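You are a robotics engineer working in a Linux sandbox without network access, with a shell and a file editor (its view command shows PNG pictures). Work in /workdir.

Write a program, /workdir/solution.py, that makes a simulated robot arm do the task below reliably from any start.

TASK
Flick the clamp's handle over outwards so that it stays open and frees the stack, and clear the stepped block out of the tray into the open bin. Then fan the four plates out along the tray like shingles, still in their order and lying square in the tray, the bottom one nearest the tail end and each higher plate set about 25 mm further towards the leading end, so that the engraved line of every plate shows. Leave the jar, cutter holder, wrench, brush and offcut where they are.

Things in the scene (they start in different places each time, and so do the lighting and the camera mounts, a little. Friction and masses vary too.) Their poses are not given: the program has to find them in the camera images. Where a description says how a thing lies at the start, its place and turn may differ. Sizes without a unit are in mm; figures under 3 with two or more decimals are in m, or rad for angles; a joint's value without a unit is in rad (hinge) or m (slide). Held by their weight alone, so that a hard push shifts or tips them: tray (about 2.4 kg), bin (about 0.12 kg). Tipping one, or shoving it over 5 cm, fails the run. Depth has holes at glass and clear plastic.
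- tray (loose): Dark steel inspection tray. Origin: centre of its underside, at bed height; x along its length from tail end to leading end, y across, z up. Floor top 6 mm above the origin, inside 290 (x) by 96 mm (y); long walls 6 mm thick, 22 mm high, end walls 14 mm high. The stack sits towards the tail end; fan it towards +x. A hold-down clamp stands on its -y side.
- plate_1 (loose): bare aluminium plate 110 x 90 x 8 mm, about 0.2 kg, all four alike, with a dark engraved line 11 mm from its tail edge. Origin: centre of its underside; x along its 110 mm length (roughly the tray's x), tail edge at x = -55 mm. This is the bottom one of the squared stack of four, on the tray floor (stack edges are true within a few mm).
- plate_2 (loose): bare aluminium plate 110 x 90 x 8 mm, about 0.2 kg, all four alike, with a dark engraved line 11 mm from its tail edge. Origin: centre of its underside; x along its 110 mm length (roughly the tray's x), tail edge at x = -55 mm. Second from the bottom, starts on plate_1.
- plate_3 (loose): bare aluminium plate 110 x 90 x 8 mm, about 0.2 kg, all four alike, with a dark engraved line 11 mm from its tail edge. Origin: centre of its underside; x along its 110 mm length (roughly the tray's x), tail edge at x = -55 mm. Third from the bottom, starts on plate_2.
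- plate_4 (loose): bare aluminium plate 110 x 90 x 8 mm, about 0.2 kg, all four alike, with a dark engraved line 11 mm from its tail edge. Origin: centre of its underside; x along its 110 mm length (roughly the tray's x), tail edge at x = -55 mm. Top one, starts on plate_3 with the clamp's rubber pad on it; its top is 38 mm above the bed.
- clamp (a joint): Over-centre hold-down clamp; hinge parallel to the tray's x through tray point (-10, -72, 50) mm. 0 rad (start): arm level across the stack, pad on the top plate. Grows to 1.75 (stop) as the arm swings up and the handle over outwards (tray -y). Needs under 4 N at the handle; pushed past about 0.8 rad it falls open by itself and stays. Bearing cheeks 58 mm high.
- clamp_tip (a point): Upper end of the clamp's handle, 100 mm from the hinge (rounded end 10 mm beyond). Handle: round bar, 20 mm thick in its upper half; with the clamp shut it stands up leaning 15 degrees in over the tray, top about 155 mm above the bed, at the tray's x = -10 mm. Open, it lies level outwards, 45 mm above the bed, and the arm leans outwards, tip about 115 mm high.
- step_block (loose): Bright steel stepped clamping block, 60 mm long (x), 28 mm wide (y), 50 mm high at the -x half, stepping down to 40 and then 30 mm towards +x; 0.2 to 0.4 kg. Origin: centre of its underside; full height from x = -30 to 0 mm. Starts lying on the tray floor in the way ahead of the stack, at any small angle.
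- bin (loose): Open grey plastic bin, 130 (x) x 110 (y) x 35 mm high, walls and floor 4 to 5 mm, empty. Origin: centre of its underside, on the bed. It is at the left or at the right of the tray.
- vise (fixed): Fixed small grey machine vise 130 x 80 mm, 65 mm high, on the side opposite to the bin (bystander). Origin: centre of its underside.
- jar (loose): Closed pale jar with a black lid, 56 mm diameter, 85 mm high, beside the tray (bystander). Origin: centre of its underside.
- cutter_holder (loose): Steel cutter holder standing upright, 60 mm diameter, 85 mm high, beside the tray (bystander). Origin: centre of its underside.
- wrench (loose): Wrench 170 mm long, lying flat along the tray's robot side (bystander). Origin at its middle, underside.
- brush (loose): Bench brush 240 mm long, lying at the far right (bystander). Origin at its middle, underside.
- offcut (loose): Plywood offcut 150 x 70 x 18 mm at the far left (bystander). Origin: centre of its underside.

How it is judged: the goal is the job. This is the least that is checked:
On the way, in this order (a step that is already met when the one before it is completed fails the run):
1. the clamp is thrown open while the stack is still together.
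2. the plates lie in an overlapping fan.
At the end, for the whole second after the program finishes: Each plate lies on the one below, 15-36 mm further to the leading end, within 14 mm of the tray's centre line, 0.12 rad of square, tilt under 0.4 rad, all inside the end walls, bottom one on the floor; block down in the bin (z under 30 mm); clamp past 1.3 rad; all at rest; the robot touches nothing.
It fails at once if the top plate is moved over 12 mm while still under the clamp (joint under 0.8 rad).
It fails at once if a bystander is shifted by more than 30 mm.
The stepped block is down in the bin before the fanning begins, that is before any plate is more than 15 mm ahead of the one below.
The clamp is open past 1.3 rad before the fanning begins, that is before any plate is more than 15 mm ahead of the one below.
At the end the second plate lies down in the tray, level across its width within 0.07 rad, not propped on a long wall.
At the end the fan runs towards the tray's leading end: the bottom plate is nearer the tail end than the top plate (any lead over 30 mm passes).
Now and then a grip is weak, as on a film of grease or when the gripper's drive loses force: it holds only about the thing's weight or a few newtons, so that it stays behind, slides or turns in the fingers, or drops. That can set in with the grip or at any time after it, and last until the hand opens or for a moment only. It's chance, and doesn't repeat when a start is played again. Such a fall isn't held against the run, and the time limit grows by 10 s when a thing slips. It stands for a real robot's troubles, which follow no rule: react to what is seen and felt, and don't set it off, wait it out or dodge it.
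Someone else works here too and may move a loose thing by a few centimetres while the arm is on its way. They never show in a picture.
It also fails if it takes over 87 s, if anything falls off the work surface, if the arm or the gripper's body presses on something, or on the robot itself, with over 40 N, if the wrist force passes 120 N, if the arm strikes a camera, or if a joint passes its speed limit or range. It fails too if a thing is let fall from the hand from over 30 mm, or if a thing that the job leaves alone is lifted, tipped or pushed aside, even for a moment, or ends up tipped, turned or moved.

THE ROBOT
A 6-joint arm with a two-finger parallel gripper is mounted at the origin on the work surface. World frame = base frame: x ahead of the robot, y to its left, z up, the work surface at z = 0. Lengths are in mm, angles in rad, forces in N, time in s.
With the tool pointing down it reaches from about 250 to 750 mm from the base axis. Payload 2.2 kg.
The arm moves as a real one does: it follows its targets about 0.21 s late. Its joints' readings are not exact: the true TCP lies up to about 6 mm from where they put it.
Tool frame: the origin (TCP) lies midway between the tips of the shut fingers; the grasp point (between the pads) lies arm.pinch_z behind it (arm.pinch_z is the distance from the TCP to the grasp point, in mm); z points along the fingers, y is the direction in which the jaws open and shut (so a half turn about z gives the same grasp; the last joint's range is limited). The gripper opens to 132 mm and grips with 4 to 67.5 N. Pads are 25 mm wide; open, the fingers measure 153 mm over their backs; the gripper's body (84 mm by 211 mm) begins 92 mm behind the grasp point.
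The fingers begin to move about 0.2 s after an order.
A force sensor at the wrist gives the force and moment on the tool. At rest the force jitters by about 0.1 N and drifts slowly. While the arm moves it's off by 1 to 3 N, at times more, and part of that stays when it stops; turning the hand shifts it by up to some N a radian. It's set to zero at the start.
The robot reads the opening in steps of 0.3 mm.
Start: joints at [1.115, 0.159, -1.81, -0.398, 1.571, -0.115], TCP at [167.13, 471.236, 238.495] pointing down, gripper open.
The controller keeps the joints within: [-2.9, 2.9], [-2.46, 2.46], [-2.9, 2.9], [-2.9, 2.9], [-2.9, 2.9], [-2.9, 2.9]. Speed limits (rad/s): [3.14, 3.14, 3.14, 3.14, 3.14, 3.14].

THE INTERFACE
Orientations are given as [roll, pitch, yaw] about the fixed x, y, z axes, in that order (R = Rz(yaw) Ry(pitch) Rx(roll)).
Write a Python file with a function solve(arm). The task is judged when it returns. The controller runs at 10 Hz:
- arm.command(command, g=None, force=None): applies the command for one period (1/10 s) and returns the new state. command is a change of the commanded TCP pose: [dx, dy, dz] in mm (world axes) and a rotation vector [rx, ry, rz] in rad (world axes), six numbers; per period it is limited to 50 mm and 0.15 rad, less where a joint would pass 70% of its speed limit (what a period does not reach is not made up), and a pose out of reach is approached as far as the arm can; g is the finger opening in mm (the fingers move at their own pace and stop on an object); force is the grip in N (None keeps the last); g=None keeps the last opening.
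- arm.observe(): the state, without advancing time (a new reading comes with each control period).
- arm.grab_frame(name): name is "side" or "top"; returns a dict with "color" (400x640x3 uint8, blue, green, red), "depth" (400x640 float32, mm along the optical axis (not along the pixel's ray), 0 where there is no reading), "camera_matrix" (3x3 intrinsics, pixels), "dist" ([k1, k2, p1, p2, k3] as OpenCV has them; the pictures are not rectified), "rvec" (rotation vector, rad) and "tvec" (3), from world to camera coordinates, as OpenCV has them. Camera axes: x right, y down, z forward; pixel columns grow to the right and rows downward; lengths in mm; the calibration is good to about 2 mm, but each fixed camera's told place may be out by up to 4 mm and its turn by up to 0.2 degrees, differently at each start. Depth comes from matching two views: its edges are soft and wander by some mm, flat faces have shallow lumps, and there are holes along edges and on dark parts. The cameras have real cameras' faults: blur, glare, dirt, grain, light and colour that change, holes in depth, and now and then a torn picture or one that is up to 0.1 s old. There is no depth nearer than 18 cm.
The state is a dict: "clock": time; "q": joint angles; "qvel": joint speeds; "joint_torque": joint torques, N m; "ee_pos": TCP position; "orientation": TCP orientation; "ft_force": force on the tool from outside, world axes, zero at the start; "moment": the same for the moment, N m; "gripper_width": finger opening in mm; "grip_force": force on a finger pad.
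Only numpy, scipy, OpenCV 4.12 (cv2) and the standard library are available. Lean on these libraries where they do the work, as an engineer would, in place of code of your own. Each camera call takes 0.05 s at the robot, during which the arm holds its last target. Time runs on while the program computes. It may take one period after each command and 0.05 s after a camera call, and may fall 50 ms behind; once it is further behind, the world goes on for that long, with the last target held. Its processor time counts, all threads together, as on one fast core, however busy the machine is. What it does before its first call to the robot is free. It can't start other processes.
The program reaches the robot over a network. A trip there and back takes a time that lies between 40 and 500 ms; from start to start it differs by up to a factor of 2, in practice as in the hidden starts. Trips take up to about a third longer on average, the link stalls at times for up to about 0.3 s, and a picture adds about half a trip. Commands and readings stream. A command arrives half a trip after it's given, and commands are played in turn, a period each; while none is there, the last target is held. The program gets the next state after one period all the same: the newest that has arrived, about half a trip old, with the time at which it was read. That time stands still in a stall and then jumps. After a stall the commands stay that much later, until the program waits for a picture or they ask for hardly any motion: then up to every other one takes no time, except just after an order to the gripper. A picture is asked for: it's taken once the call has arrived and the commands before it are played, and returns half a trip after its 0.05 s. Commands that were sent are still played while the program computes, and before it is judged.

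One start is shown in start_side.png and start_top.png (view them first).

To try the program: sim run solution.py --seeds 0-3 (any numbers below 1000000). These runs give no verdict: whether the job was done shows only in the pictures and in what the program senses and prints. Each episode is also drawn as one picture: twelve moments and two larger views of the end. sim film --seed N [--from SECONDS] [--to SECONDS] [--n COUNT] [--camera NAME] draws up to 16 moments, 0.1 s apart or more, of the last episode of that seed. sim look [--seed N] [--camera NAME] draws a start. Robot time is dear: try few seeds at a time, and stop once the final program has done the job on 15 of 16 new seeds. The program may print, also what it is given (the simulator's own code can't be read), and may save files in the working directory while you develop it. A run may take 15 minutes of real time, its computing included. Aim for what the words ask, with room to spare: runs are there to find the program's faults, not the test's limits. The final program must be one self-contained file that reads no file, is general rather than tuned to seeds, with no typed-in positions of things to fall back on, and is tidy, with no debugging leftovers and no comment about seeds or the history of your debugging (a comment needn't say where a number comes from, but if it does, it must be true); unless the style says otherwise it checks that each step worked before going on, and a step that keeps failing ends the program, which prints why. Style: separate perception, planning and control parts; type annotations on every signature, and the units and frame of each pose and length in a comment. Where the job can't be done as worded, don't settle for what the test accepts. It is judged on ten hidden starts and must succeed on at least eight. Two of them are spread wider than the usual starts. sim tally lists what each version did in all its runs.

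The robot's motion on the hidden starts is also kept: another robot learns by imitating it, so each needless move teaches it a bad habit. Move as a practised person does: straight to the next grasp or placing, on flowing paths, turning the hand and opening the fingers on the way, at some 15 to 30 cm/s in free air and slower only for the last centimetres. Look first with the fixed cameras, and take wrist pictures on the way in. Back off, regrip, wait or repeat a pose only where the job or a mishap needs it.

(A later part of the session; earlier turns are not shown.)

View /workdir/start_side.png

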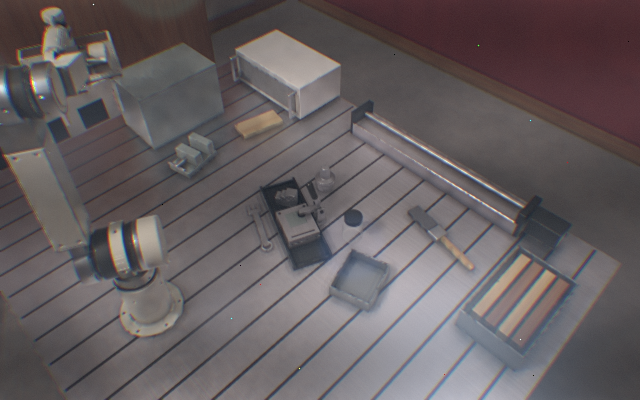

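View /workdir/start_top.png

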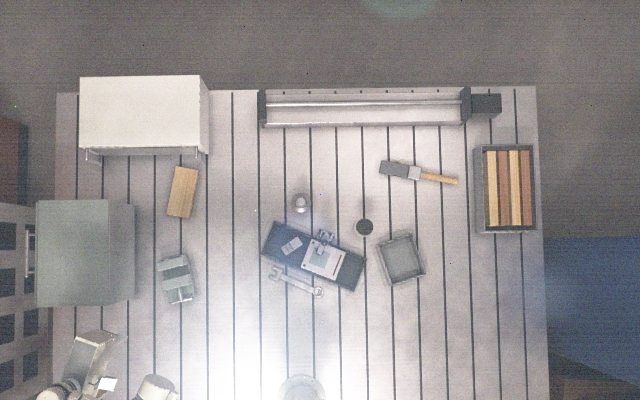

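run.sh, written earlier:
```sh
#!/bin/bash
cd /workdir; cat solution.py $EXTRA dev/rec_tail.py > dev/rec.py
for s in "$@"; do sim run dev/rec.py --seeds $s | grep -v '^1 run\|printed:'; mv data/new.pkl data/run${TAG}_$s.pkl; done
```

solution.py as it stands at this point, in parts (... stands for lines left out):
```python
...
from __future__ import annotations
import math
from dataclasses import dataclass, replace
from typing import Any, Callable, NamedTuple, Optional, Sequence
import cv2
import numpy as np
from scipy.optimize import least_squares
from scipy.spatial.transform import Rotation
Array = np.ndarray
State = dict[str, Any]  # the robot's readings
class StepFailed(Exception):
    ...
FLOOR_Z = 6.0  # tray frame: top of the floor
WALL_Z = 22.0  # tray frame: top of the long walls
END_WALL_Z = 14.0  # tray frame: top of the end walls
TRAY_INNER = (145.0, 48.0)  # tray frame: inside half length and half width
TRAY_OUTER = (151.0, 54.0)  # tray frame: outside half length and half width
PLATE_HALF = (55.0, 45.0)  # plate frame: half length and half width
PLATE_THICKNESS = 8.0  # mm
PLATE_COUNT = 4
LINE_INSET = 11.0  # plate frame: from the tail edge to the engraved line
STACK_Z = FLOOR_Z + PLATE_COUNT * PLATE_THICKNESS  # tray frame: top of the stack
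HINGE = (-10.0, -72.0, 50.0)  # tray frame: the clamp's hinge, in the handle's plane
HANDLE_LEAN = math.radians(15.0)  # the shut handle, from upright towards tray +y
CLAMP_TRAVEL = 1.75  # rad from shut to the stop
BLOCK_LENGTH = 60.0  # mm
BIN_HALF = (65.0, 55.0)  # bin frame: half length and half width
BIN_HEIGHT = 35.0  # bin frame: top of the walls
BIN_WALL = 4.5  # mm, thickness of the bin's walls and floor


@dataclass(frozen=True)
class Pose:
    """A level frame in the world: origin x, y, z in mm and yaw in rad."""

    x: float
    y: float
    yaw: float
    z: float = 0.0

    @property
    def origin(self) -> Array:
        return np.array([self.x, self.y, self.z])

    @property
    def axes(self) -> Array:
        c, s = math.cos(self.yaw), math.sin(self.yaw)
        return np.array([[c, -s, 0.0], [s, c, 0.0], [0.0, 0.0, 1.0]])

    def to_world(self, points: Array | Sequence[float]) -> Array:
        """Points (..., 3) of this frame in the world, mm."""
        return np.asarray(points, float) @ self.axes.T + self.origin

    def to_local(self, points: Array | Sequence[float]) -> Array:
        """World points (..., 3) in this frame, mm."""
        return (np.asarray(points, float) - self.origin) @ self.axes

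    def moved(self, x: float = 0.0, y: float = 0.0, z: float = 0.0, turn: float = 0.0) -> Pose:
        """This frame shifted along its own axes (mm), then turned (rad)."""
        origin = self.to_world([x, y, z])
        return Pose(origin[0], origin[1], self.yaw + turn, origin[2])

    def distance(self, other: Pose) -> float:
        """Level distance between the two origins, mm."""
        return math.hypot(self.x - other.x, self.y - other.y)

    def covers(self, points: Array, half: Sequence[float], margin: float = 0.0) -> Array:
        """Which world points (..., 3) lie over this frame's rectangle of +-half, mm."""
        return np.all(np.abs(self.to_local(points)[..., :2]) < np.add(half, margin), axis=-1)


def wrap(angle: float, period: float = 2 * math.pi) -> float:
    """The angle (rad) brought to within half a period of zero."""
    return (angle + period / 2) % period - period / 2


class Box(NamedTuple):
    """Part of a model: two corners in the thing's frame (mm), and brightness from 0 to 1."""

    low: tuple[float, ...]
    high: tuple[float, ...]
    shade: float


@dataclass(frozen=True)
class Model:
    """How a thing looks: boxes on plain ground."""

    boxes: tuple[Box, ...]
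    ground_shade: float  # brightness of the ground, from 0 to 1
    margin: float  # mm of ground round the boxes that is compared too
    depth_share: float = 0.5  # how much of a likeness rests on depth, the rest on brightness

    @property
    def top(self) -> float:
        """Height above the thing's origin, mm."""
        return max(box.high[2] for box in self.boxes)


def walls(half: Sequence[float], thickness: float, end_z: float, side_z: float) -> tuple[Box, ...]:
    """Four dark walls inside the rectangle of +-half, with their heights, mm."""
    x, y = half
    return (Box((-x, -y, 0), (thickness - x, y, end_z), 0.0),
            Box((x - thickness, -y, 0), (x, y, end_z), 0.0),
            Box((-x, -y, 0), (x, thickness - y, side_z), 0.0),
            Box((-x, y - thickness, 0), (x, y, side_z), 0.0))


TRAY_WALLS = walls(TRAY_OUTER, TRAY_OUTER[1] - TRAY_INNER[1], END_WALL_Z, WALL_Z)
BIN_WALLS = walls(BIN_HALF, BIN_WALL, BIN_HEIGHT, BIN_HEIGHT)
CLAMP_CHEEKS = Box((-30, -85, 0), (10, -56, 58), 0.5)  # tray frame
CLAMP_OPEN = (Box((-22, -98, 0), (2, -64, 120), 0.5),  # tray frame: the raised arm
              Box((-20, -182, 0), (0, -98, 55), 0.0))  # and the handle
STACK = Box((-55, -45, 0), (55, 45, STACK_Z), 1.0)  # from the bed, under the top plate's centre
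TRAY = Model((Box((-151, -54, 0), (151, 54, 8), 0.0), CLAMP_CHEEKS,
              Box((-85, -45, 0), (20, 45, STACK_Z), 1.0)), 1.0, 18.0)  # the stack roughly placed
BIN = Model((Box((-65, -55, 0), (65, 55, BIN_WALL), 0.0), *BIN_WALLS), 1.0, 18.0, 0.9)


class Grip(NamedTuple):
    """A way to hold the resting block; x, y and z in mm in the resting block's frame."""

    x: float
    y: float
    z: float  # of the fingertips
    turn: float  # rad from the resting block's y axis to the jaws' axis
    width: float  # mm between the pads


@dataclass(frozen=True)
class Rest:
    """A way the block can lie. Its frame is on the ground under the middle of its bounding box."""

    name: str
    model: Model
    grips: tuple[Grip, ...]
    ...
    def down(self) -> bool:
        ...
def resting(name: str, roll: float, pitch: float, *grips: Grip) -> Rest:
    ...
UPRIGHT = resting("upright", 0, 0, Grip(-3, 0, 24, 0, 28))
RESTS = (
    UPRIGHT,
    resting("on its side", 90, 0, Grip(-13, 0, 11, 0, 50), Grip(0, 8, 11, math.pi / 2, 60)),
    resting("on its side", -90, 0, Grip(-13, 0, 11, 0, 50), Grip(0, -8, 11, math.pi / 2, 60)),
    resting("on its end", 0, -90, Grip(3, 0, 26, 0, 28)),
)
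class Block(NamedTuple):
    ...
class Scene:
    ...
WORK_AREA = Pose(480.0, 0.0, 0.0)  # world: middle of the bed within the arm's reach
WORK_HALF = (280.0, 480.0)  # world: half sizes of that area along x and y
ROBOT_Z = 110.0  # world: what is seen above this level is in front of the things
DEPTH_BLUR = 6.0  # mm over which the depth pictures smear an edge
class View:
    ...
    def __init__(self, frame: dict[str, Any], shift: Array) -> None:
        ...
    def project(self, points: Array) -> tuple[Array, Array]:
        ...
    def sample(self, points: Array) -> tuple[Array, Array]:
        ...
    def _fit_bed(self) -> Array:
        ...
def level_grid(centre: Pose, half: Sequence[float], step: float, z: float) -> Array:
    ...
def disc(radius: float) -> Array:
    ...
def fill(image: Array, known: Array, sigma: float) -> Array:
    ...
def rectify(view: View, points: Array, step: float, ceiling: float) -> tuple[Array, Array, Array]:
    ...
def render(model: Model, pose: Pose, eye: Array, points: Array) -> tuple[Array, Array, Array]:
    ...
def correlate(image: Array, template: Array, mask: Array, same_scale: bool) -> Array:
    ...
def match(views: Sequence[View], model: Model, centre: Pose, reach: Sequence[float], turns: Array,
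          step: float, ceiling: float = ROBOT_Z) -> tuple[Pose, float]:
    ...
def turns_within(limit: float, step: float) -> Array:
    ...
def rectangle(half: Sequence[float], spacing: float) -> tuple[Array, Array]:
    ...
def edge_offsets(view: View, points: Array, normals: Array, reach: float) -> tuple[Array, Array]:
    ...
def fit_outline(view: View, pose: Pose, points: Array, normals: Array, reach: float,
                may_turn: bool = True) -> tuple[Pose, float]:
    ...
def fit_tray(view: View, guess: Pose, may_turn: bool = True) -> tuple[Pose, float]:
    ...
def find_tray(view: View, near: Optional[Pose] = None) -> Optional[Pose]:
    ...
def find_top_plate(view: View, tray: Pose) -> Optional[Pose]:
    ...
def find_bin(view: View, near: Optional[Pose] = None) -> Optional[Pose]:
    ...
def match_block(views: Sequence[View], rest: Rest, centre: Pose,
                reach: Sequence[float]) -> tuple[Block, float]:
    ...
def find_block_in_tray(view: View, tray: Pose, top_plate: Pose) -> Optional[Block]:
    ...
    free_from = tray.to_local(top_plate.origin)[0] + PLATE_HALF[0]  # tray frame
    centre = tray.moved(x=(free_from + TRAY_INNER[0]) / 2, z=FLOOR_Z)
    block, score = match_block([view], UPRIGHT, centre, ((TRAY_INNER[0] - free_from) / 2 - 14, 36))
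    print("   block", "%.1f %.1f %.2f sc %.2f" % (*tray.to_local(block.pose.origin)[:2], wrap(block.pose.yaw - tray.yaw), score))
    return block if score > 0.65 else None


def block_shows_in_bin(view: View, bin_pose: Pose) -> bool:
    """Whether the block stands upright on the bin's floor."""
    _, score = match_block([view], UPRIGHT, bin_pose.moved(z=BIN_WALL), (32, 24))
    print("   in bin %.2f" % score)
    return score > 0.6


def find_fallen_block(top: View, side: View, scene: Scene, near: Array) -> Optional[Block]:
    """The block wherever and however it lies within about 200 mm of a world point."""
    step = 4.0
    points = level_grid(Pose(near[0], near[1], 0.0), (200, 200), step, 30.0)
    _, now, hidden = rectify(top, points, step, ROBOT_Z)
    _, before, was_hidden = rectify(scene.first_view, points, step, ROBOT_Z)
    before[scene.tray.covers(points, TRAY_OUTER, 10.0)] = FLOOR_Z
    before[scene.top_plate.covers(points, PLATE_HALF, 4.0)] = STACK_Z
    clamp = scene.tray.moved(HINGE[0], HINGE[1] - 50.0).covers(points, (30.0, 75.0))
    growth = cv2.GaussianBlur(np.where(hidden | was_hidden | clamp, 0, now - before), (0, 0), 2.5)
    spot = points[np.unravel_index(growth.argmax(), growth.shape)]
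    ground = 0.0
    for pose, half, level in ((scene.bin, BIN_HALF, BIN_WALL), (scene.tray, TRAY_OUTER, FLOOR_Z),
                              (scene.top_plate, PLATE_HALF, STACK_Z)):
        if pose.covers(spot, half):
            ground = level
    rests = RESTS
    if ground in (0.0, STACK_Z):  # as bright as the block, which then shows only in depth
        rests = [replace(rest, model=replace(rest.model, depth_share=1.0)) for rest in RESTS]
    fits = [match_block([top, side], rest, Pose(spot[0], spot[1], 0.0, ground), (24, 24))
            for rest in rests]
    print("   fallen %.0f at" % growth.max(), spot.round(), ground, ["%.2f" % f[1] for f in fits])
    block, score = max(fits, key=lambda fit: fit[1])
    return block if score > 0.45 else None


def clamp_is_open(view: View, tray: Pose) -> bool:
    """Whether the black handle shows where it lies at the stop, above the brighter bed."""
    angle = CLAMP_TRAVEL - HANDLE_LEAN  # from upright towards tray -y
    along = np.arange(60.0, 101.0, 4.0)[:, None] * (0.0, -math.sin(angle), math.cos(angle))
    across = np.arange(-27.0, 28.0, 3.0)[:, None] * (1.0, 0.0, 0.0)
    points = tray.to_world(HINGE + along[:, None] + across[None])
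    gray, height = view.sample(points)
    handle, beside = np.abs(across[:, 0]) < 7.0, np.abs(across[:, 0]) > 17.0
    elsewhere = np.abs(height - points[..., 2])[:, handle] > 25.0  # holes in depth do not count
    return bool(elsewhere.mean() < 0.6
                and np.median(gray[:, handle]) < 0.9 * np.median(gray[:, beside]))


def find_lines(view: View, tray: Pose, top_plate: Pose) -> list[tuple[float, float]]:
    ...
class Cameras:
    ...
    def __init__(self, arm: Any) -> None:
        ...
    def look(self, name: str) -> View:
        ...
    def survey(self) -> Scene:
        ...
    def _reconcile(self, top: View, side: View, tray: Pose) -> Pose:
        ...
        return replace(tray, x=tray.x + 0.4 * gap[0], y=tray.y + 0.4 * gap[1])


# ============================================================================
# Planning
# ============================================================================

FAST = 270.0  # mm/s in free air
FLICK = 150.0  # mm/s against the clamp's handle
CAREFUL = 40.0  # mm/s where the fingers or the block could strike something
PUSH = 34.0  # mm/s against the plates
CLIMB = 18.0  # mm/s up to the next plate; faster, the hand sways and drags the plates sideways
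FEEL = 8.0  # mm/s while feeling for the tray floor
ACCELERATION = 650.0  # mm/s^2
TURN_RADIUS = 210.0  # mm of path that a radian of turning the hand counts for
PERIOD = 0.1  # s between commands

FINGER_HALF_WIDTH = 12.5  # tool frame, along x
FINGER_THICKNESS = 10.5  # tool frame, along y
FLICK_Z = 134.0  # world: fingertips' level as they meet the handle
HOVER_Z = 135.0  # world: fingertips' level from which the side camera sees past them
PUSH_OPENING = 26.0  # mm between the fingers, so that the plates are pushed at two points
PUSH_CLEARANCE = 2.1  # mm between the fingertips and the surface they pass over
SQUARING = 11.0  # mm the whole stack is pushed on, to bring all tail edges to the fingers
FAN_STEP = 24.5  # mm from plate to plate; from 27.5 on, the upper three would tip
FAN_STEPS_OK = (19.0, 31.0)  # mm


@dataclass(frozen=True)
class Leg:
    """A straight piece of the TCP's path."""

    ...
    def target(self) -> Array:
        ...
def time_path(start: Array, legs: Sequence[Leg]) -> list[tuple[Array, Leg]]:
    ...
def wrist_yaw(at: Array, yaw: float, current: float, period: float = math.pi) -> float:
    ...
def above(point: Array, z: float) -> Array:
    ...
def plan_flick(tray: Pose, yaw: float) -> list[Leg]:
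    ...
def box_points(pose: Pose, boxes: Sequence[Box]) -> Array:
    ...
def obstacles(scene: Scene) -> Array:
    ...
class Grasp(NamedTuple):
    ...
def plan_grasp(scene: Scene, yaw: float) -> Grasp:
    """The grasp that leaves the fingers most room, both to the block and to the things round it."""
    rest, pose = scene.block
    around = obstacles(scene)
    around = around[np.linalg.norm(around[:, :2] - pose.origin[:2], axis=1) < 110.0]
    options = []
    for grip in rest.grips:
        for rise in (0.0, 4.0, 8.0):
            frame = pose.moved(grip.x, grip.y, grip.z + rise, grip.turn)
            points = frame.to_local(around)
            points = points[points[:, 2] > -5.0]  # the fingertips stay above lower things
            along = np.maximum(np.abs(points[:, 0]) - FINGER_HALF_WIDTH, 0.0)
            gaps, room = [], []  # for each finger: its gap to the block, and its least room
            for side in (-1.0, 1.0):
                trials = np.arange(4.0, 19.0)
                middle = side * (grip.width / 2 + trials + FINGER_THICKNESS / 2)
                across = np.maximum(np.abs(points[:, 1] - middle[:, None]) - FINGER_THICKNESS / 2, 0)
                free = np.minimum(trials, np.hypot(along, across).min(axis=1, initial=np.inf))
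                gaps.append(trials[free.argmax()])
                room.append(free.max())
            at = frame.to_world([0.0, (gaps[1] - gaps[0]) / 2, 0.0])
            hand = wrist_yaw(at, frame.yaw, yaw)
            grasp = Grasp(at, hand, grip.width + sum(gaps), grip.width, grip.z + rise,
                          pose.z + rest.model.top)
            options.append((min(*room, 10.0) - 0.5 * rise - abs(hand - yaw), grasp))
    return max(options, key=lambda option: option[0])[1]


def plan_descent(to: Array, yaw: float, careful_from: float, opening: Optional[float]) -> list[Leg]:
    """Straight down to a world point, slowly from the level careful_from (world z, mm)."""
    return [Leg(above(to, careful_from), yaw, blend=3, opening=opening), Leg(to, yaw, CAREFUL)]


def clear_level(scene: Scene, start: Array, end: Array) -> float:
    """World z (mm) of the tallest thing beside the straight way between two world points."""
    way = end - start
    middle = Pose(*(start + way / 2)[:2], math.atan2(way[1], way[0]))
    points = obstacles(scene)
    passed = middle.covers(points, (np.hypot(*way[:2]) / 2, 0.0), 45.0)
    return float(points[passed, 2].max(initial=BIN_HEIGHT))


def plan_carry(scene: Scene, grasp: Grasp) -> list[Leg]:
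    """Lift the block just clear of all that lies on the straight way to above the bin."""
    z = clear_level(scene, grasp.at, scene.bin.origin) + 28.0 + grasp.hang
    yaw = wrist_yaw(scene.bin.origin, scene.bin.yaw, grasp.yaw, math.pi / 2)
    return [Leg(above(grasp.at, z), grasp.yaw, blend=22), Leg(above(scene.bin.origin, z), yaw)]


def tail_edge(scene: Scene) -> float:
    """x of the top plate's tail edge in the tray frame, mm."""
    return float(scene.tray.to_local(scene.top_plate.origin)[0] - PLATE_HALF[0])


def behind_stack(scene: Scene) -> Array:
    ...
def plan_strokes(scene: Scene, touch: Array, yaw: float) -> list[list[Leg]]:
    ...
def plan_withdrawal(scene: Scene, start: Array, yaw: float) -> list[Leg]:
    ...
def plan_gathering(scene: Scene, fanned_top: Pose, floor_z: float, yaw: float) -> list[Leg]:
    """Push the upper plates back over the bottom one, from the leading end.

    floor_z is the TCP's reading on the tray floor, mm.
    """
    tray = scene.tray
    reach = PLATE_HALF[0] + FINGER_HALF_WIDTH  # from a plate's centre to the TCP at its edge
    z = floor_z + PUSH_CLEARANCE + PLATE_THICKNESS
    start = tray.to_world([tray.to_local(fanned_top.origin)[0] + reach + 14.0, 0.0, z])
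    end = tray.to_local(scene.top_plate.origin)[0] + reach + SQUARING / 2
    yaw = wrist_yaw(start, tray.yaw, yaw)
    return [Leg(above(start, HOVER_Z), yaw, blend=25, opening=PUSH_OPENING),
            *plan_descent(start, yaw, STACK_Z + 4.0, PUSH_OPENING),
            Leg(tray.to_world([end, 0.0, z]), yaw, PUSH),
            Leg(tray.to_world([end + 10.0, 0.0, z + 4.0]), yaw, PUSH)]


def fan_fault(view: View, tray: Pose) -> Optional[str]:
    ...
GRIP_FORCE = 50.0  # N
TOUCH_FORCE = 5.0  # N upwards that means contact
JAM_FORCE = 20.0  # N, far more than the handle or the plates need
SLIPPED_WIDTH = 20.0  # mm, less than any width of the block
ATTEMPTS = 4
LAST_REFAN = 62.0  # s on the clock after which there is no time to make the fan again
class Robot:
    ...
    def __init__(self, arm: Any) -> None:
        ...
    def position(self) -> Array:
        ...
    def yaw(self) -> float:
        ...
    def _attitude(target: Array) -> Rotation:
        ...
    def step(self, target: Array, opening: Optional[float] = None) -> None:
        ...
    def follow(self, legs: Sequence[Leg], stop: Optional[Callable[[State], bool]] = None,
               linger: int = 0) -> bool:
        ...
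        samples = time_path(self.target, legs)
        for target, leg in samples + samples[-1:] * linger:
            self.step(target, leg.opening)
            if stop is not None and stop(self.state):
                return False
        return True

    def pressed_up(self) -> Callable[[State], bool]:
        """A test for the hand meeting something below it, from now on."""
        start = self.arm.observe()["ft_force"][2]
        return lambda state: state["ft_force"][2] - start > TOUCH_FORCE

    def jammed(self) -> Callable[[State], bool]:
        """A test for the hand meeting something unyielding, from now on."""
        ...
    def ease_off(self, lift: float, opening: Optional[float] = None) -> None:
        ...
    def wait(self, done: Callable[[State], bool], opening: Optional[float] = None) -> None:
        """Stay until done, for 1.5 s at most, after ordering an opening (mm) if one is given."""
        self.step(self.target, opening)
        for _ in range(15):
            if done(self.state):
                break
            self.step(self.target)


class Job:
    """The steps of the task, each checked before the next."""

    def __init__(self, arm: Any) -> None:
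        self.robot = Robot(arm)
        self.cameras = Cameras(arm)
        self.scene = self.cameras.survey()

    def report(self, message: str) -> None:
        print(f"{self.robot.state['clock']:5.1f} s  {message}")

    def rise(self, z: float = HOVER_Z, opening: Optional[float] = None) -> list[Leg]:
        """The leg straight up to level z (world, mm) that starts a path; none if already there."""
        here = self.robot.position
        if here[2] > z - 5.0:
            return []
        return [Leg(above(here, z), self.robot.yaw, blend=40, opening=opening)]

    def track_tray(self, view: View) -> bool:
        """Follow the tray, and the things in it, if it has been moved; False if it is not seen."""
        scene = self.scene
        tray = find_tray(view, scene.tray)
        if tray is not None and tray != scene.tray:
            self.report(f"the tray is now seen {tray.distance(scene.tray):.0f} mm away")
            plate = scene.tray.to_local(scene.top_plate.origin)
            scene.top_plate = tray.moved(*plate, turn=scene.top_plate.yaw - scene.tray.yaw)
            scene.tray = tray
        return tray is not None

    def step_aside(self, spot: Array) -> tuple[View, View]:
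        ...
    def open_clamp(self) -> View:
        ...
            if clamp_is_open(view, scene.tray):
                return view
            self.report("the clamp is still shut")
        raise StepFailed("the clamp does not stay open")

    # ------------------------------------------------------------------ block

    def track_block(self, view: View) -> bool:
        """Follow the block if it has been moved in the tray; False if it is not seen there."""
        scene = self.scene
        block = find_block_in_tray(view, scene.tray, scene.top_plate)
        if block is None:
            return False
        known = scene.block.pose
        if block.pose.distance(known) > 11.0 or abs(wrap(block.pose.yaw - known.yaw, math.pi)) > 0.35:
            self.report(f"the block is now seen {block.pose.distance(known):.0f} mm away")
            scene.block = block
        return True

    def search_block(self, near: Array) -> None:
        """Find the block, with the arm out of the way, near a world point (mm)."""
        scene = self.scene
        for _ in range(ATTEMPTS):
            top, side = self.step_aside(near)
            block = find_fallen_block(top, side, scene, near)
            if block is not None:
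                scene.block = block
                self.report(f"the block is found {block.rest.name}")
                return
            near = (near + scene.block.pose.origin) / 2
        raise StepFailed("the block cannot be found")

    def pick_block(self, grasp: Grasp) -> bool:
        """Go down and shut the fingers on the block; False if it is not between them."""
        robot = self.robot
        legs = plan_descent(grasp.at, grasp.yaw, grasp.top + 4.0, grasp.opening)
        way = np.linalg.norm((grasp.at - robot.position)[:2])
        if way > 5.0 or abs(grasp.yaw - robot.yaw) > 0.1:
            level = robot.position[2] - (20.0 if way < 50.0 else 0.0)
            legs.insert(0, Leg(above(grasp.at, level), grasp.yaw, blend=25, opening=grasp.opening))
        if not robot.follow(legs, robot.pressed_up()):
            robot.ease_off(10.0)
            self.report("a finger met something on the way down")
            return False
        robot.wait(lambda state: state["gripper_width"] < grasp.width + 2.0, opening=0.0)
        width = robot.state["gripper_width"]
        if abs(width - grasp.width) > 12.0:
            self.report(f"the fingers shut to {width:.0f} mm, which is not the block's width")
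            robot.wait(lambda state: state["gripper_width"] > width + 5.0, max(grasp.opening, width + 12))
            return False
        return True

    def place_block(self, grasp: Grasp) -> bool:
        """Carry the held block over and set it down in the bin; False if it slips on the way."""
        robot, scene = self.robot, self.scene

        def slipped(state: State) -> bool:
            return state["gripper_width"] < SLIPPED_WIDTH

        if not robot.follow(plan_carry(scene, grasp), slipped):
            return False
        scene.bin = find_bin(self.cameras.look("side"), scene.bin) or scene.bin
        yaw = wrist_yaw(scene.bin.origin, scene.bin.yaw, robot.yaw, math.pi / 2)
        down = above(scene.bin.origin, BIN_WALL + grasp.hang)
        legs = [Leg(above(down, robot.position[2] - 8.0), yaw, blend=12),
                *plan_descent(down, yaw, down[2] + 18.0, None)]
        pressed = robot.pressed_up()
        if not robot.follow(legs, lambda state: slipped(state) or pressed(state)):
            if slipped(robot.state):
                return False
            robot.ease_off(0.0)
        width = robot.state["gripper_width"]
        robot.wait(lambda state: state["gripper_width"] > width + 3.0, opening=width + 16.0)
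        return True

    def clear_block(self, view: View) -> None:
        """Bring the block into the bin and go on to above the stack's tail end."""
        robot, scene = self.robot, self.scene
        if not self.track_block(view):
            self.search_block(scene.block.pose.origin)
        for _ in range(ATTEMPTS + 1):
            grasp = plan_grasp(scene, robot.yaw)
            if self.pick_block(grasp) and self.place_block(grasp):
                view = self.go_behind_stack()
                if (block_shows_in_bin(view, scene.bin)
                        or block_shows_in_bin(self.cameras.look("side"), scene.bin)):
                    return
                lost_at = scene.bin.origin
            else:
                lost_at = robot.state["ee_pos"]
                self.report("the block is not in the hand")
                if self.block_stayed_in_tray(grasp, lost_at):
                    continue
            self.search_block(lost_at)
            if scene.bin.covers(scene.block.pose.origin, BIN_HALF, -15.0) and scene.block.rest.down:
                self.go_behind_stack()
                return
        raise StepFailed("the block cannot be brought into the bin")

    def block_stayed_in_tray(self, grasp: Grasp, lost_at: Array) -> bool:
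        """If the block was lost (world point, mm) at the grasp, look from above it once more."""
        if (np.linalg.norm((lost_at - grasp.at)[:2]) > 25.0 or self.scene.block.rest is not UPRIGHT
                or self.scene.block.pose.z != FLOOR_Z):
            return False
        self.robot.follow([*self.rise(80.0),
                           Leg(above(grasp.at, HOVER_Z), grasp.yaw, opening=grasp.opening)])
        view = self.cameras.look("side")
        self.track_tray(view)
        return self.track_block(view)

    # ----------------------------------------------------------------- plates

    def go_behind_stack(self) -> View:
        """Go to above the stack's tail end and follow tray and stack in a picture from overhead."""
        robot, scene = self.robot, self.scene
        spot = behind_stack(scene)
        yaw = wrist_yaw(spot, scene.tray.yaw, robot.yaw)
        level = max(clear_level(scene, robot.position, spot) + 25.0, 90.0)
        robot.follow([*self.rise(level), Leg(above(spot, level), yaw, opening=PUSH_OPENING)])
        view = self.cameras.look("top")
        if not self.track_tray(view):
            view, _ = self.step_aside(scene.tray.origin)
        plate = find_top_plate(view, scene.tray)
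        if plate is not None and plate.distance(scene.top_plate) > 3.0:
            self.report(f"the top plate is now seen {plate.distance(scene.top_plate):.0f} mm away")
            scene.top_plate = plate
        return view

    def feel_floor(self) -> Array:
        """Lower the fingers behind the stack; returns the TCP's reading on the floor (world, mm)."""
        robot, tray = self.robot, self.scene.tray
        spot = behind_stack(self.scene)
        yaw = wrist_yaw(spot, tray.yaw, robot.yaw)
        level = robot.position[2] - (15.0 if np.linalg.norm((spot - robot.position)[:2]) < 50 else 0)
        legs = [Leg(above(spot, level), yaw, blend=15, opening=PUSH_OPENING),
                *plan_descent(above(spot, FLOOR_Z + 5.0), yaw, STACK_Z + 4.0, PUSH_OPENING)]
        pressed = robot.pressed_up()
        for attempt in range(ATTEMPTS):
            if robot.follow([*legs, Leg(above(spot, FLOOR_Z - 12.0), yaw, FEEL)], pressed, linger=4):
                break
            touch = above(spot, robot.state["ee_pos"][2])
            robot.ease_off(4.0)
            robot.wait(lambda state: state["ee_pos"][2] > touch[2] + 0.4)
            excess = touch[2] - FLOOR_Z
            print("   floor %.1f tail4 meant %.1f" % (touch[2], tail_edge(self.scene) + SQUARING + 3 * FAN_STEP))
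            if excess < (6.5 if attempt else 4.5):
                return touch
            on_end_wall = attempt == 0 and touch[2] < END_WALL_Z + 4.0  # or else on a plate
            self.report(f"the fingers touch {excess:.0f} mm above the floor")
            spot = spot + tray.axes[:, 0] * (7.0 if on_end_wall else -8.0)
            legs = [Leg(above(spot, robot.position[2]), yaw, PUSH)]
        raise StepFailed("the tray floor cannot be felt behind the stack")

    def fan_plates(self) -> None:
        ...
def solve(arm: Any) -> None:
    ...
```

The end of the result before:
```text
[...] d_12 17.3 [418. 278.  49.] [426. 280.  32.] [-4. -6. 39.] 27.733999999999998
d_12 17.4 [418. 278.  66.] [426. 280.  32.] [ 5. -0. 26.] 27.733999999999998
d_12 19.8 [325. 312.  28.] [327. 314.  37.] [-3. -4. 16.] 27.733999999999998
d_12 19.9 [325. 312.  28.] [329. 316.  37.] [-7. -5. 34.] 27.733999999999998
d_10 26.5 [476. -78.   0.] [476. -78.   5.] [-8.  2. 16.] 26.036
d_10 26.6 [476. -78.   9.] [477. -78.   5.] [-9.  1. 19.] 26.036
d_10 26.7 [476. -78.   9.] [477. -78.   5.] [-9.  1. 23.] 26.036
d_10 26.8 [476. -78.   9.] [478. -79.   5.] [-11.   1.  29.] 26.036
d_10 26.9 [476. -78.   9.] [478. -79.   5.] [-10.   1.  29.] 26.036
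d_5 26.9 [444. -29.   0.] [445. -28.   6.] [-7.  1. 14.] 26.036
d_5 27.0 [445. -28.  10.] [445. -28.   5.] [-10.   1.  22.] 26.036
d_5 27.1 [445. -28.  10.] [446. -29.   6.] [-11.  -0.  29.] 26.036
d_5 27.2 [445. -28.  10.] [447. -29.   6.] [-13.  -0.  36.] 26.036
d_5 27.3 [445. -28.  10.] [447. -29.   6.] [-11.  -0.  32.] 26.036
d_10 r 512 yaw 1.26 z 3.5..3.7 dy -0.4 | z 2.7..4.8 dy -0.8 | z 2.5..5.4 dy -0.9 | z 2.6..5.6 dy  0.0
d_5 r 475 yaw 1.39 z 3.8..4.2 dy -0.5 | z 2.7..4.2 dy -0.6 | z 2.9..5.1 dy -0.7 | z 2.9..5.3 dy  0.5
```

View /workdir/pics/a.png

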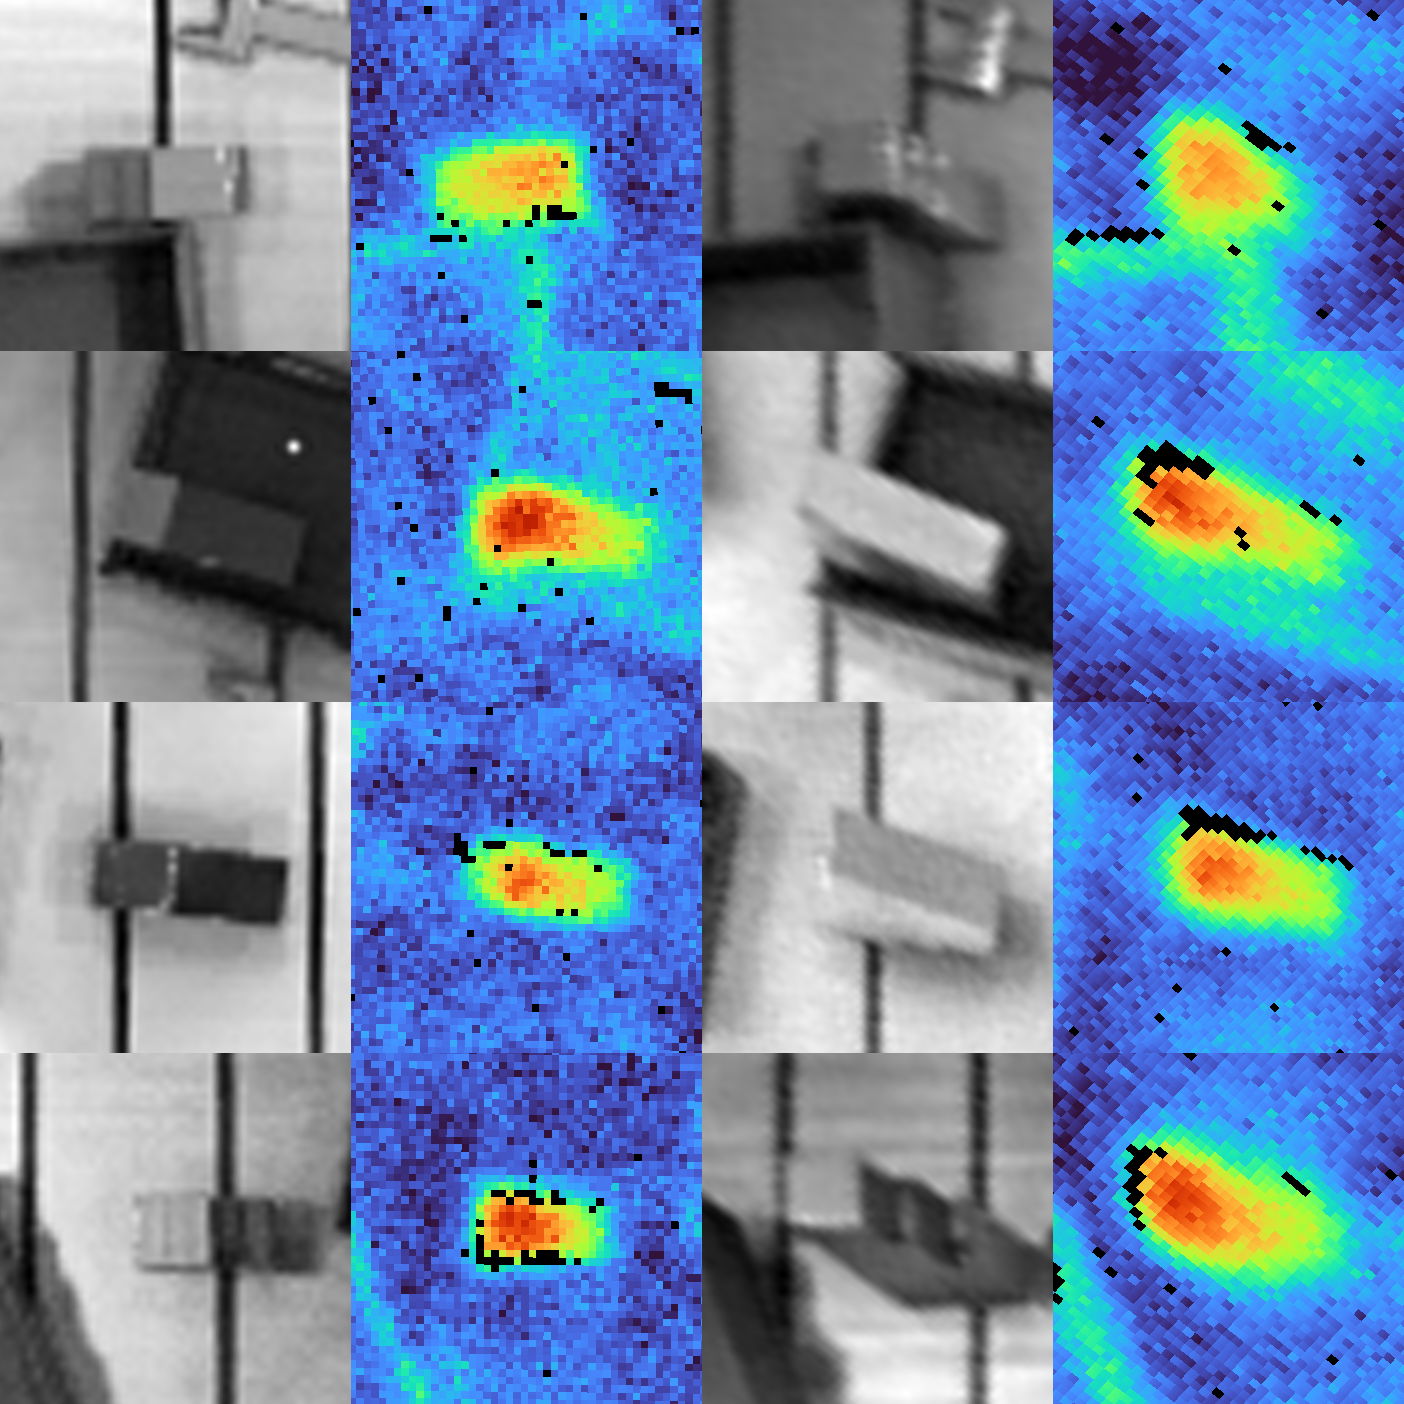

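```bash
cd /workdir; python3 - <<'E'
s=open('solution.py').read()
def rep(a,b):
    global s
    assert s.count(a)==1,a
    s=s.replace(a,b)
def between(a,b,new):
    global s
    i=s.index(a); j=s.index(b,i) if b else len(s); s=s[:i]+new+s[j:]
between("@dataclass(frozen=True)\nclass Rest","@dataclass\nclass Scene",'''@dataclass(frozen=True)
class Rest:
    """A way the block can lie. Its frame is on the ground under the middle of its outline."""

    name: str
    model: Model
    grips: tuple[Grip, ...]

    @property
    def on_side(self) -> bool:
        return self.model.top == BLOCK_WIDTH


def on_edge(name: str, steps: Sequence[tuple[float, float, float]], grip_z: float) -> Rest:
    """The block with its flat sides upright; steps of its profile as (from x, to x, height), mm."""
    boxes = tuple(Box((a, -BLOCK_WIDTH / 2, 0), (b, BLOCK_WIDTH / 2, z), 1.0) for a, b, z in steps)
    return Rest(name, Model(boxes, 0.0, 9.0, 0.65), (Grip(-3.0, 0.0, grip_z, 0.0, BLOCK_WIDTH),))


def on_side(sign: float) -> Rest:
    """The block on a flat side, with its underside towards sign times y."""
    boxes = []
    for a, b, height in BLOCK_STEPS:
        low, high = sorted((25.0 * sign, (25.0 - height) * sign))
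        boxes.append(Box((a, low, 0), (b, high, BLOCK_WIDTH), 1.0))
    return Rest("on its side", Model(tuple(boxes), 0.0, 9.0, 0.65),
                (Grip(-13.0, 0.0, 11.0, 0.0, 50.0), Grip(0.0, 8.0 * sign, 11.0, math.pi / 2, 60.0)))


UPRIGHT = on_edge("upright", BLOCK_STEPS, 24.0)
RESTS = (
    UPRIGHT, on_side(1.0), on_side(-1.0),
    on_edge("on its end", ((-25, 5, 60), (5, 15, 45), (15, 25, 30)), 24.0),
    on_edge("on its steps", ((-39, -30, 23), (-30, -20, 37), (-20, -4, 53), (-4, 10, 49),
                             (10, 25, 39), (25, 39, 30)), 20.0),
)


class Block(NamedTuple):
    """The block as it was seen: how it lies and the world pose of that resting frame."""

    rest: Rest
    pose: Pose
    fallen: bool = False  # after a fall, the pictures do not safely tell which edge is up


''')
rep("BLOCK_LENGTH = 60.0  # mm\n","BLOCK_STEPS = ((-30, 0, 50), (0, 15, 40), (15, 30, 30))  # block frame: from x, to x, height\nBLOCK_LENGTH, BLOCK_WIDTH = 60.0, 28.0  # mm\n")
between("def block_shows_in_bin","def find_fallen_block",'''def lies_down(block: Block) -> bool:
    """Whether the block surely rests on its underside or on a side."""
    return block.rest.on_side or (block.rest is UPRIGHT and not block.fallen)


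def block_shows_in_bin(view: View, bin_pose: Pose, fallen: bool) -> bool:
    """Whether the block lies down on the bin's floor."""
    fits = [match_block([view], rest, bin_pose.moved(z=BIN_WALL), (36, 28))
            for rest in (RESTS if fallen else (UPRIGHT,))]
    block, score = max(fits, key=lambda fit: fit[1])
    print("   in bin", ["%.2f" % f[1] for f in fits])
    return score > 0.55 and lies_down(block._replace(fallen=fallen))


''')
between("    rests = RESTS\n","def clamp_is_open",'''    fits = []
    for rest in RESTS:  # by depth alone: the steel mirrors whatever it now faces
        by_depth = replace(rest, model=replace(rest.model, depth_share=1.0))
        block, score = match_block([top, side], by_depth, Pose(*spot[:2], 0.0, ground), (24, 24))
        fits.append((Block(rest, block.pose, fallen=True), score))
    print("   fallen %.0f at" % growth.max(), spot.round(), ground, ["%.2f" % f[1] for f in fits])
    block, score = max(fits, key=lambda fit: fit[1])
    return block if score > 0.45 else None


''')
rep("    rest, pose = scene.block\n","    rest, pose, _ = scene.block\n")
rep("for rise in (0.0, 4.0, 8.0):","for rise in np.arange(0.0, rest.model.top - grip.z - 9.0, 4.0):")
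rep("- 0.5 * rise -","- 0.35 * rise -")
rep("FEEL = 8.0","FEEL = 6.0")
rep("FAST = 270.0","FAST = 260.0")
rep("FAN_STEPS_OK =","TOPPLE = 0.68  # rad of lean that tips the block from any edge onto its side\nFAN_STEPS_OK =")
between("def plan_descent(","def clear_level",'''def plan_descent(goal: Leg, careful_from: float) -> list[Leg]:
    """Straight down to the end of goal, slowly from the level careful_from (world z, mm)."""
    return [replace(goal, to=above(goal.to, careful_from), blend=3), replace(goal, speed=CAREFUL)]


''')
between("def plan_carry(","def tail_edge",'''def plan_release(scene: Scene, grasp: Grasp, yaw: float) -> Leg:
    """Where, and how turned, the hand lets go of the block in the bin.

    A block that may be on a wrong edge is leaned over, so that it falls on its side.
    """
    if lies_down(scene.block):
        period = math.pi / 2 if grasp.width == BLOCK_WIDTH else math.pi  # wide: along the bin
        return Leg(above(scene.bin.origin, BIN_WALL + grasp.hang),
                   wrist_yaw(scene.bin.origin, scene.bin.yaw + math.pi / 2, yaw, period))
    points = obstacles(scene)
    z = BIN_WALL + 3.0 + grasp.hang * math.cos(TOPPLE) + BLOCK_WIDTH / 2 * math.sin(TOPPLE)
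    options = []
    for quarter in range(4):
        fall = scene.bin.moved(turn=quarter * math.pi / 2)  # the hand leans towards its +x
        tallest = points[fall.moved(x=140.0).covers(points, (85.0, 90.0)), 2].max(initial=0.0)
        wrist = fall.to_world([160.0, 0.0, 0.0])
        cost = (max(tallest - 45.0, 0.0) + max(abs(np.linalg.norm(wrist) - 450.0) - 150.0, 0.0)
                + (0.0 if quarter % 2 else 5.0))  # it fits best when it falls across the bin
        options.append((cost, Leg(fall.to_world([-12.0, 0.0, z]),
                                  wrist_yaw(wrist, fall.yaw + math.pi / 2, yaw),
                                  lean=tuple(TOPPLE * fall.axes[:2, 1]))))
    return min(options, key=lambda option: option[0])[1]


def plan_carry(scene: Scene, grasp: Grasp) -> list[Leg]:
    """Lift the block just clear of all that lies on the straight way to above the bin."""
    z = clear_level(scene, grasp.at, scene.bin.origin) + 28.0 + grasp.hang
    return [Leg(above(grasp.at, z), grasp.yaw, blend=22),
            Leg(above(scene.bin.origin, z), plan_release(scene, grasp, grasp.yaw).yaw)]


''')
rep("*plan_descent(start, yaw, STACK_Z + 4.0, PUSH_OPENING),","*plan_descent(Leg(start, yaw), STACK_Z + 4.0),")
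between("    def track_block(","    def search_block",'''    def track_block(self, view: View, slipped: bool) -> bool:
        """Follow the block in the tray; False if it is not seen there, or has tumbled in a slip."""
        scene = self.scene
        block = find_block_in_tray(view, scene.tray, scene.top_plate)
        if block is None:
            return False
        known = scene.block.pose
        if block.pose.distance(known) > 11.0 or abs(wrap(block.pose.yaw - known.yaw, math.pi)) > 0.35:
            self.report(f"the block is now seen {block.pose.distance(known):.0f} mm away")
            scene.block = block
            return not slipped
        return True

''')
between("    def pick_block(","    def block_stayed_in_tray",'''    def pick_block(self, grasp: Grasp) -> bool:
        """Go down and shut the fingers on the block; False if it is not between them."""
        robot = self.robot
        goal = Leg(grasp.at, grasp.yaw, opening=grasp.opening)
        pressed = robot.pressed_up()
        if not robot.follow(self.line_up(goal) + plan_descent(goal, grasp.top + 4.0), pressed):
            robot.ease_off(10.0)
            self.report("a finger met something on the way down")
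            return False

        def shut(state: State) -> bool:
            return state["gripper_width"] < grasp.width + 2.0

        robot.wait(lambda state: shut(state) or pressed(state), opening=0.0)
        if not shut(robot.state):  # a finger may be standing on a wall
            robot.ease_off(1.0)
            robot.wait(shut)
        width = robot.state["gripper_width"]
        if abs(width - grasp.width) > 12.0:
            self.report(f"the fingers shut to {width:.0f} mm, which is not the block's width")
            robot.release(max(grasp.opening - width, 12.0))
            return False
        return True

    def place_block(self, grasp: Grasp) -> bool:
        """Carry the held block over and set it down in the bin; False if it slips on the way."""
        robot, scene = self.robot, self.scene
        grasp = grasp._replace(at=robot.position, hang=robot.position[2] - scene.block.pose.z)

        def slipped(state: State) -> bool:
            return state["gripper_width"] < SLIPPED_WIDTH

        if not robot.follow(plan_carry(scene, grasp), slipped):
            return False
        scene.bin = find_bin(self.cameras.look("side"), scene.bin) or scene.bin
        goal = plan_release(scene, grasp, robot.yaw)
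        legs = [replace(goal, to=above(goal.to, robot.position[2] - 8.0), blend=12),
                *plan_descent(goal, goal.to[2] + 18.0)]
        pressed = robot.pressed_up(2 * TOUCH_FORCE)  # the load changes as the hand leans
        if not robot.follow(legs, lambda state: slipped(state) or pressed(state)):
            if slipped(robot.state):
                return False
            robot.ease_off(0.0)
        if lies_down(scene.block):
            robot.release(16.0 if grasp.width == BLOCK_WIDTH else 10.0)
        else:
            robot.release(26.0)
            back = Rotation.from_rotvec([*goal.lean, 0.0]).apply([0.0, 0.0, 55.0])
            robot.follow([replace(goal, to=robot.position + back, speed=2 * CAREFUL)])
        return True

    def clear_block(self, view: View) -> None:
        """Bring the block into the bin and go on to above the stack's tail end."""
        robot, scene = self.robot, self.scene
        if not self.track_block(view, slipped=False):
            self.search_block(scene.block.pose.origin)
        for _ in range(ATTEMPTS + 1):
            grasp = plan_grasp(scene, robot.yaw)
            if self.pick_block(grasp) and self.place_block(grasp):
                fallen = scene.block.fallen
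                if (block_shows_in_bin(self.go_behind_stack(), scene.bin, fallen)
                        or block_shows_in_bin(self.cameras.look("side"), scene.bin, fallen)):
                    return
                lost_at = scene.bin.origin
            else:
                lost_at = robot.state["ee_pos"]
                self.report("the block is not in the hand")
                if self.block_stayed_in_tray(grasp, lost_at):
                    continue
            self.search_block(lost_at)
            if scene.bin.covers(scene.block.pose.origin, BIN_HALF, -15.0) and lies_down(scene.block):
                self.go_behind_stack()
                return
        raise StepFailed("the block cannot be brought into the bin")

''')
rep('''        if (np.linalg.norm((lost_at - grasp.at)[:2]) > 25.0 or self.scene.block.rest is not UPRIGHT
                or self.scene.block.pose.z != FLOOR_Z):
''','''        if np.linalg.norm((lost_at - grasp.at)[:2]) > 25.0 or self.scene.block.fallen:
''')
rep("return self.track_block(view)\n","return self.track_block(view, slipped=True)\n")
rep('''    def pressed_up(self) -> Callable[[State], bool]:
        """A test for the hand meeting something below it, from now on."""''','''    def pressed_up(self, force: float = TOUCH_FORCE) -> Callable[[State], bool]:
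        """A test for the hand meeting something below it with a force (N), from now on."""''')
rep("- start > TOUCH_FORCE","- start > force")
rep('''            self.step(self.target)

''','''            self.step(self.target)

    def release(self, more: float) -> None:
        """Open the fingers by some mm more, and stay until they have begun to."""
        width = self.state["gripper_width"]
        self.wait(lambda state: state["gripper_width"] > width + 3.0, opening=width + more)

''')
rep('''    def track_tray(''','''    def line_up(self, goal: Leg) -> list[Leg]:
        """The leg to above the end of goal that starts a descent; none if already there."""
        here = self.robot.position
        way = np.linalg.norm((goal.to - here)[:2])
        if way < 3.0 and abs(goal.yaw - self.robot.yaw) < 0.1:
            return []
        return [replace(goal, to=above(goal.to, here[2] - (20.0 if way < 50.0 else 0.0)), blend=25)]

    def track_tray(''')
between("        level = robot.position[2] - (15.0","            touch = above(spot",'''        goal = Leg(above(spot, FLOOR_Z + 5.0), yaw, opening=PUSH_OPENING)
        legs = self.line_up(goal) + plan_descent(goal, STACK_Z + 4.0)
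        pressed = robot.pressed_up()
        for attempt in range(ATTEMPTS):
            if robot.follow([*legs, Leg(above(spot, FLOOR_Z - 12.0), yaw, FEEL)], pressed, linger=4):
                break
''')
rep("            legs = [Leg(above(spot, robot.position[2]), yaw, PUSH)]\n","""            legs = [Leg(above(spot, robot.position[2]), yaw, PUSH),
                    Leg(above(spot, FLOOR_Z + 5.0), yaw, CLIMB)]
""")
rep("*self.rise(level), Leg(above(spot, level)","*self.rise(level), Leg(above(spot, level)")
rep("def rise(self, z: float = HOVER_Z, opening: Optional[float] = None)","def rise(self, z: float)")
rep("blend=40, opening=opening)]","blend=40)]")
open('solution.py','w').write(s)
E
export EXTRA=dev/drop.py TAG=d
echo 150 0 > dev/dropcfg; dev/run.sh 12;  echo 185 0 > dev/dropcfg; dev/run.sh 5;  echo -90 0 > dev/dropcfg; dev/run.sh 13;  echo 130 1 > dev/dropcfg; dev/run.sh 8
```

```text
seed 12: stopped at 20.35 s: the arm or the gripper's body pressed on something with over 40 N (gripper body/arm wrist3 on drawers_c1) (20.35 s, 1.24 s of it while the program computed)
  peaks (forces smoothed over 0.04 s; joint_speed as a share of its limit): {'wrist_N': 55.93, 'joint_speed': 0.4}
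       gap [0.  7.9 0. ] 0.79
       block 86.8 11.0 0.47 sc 0.94
       bin 322 316 0.12 sc 0.80
      5.2 s  the clamp is open
       block 85.8 8.7 0.62 sc 0.85
      9.4 s  the block is not in the hand
       bin 321 320 0.02 sc 0.64
       fallen 34 at [415. 272.  30.] 0.0 ['0.90', '0.76', '0.76', '0.80', '0.84']
     11.8 s  the block is found upright
       bin 321 312 0.02 sc 0.60
seed 12 drawn, picture: /workdir/pics/film_35_12.png
seed 5: ran (21.13 s, 0.5 s of it while the program computed)
  peaks (forces smoothed over 0.04 s; joint_speed as a share of its limit): {'wrist_N': 4.01, 'joint_speed': 0.28}
       gap [ 1.6 -0.2  0. ] 0.92
       block 73.1 -2.3 0.52 sc 0.93
       bin 359 -309 0.12 sc 0.83
      5.7 s  the clamp is open
       block 74.1 -4.0 0.52 sc 0.78
      9.2 s  the block is not in the hand
       block 73.3 1.3 0.47 sc 0.76
       bin 359 -309 0.22 sc 0.60
       in bin ['0.91']
     19.2 s  the block is in the bin
     19.2 s  the plates are fanned
seed 5 drawn, picture: /workdir/pics/film_36_5.png
seed 13: ran (30.69 s, 1.51 s of it while the program computed)
  peaks (forces smoothed over 0.04 s; joint_speed as a share of its limit): {'wrist_N': 5.76, 'joint_speed': 0.42}; upsets: ['bin was moved 32 mm at 2.4 s']
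       gap [-2.3  6.7  0. ] 0.92
       block 77.1 8.0 0.05 sc 0.93
       bin 451 267 0.36 sc 0.83
      6.0 s  the clamp is open
       block 79.1 6.0 0.05 sc 0.87
       bin 434 244 0.36 sc 0.58
     11.1 s  the block is not in the hand
       bin 432 247 0.36 sc 0.65
       fallen 44 at [483. 162.  30.] 0.0 ['0.91', '0.65', '0.66', '0.94', '0.90']
     13.5 s  the block is found on its end
       bin 434 244 0.36 sc 0.65
       in bin ['0.76', '0.85', '0.89', '0.75', '0.73']
     28.4 s  the block is in the bin
     28.4 s  the plates are fanned
seed 13 drawn, picture: /workdir/pics/film_37_13.png
seed 8: ran (39.34 s, 1.62 s of it while the program computed)
  peaks (forces smoothed over 0.04 s; joint_speed as a share of its limit): {'wrist_N': 19.56, 'joint_speed': 0.36}; upsets: ['bin was moved 16 mm at 19.7 s']
       gap [-4.5  4.2  0. ] 0.79
       block 91.8 -7.5 -0.26 sc 0.90
       bin 475 -423 2.75 sc 0.88
      5.8 s  the clamp is open
       block 93.7 -8.0 -0.31 sc 0.92
     10.2 s  the block is not in the hand
       bin 474 -427 2.75 sc 0.87
       fallen 45 at [ 489. -174.   30.] 6.0 ['0.84', '0.58', '0.57', '0.90', '0.79']
     12.8 s  the block is found on its end
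       bin 481 -408 2.85 sc 0.68
     26.8 s  the tray is now seen 7 mm away
     26.8 s  the top plate is now seen 8 mm away
       in bin ['0.68', '0.82', '0.84', '0.60', '0.66']
     26.8 s  the block is in the bin
       floor 5.3 tail4 meant -6.6
     37.6 s  the tray is now seen 1 mm away
       fan [24.6 24.4 22.9] [-0.02 -0.02 -0.02  0.  ] 2.1 -0.01 tail4 -14.2
     37.6 s  the plates are fanned
seed 8 drawn, picture: /workdir/pics/film_38_8.png
```

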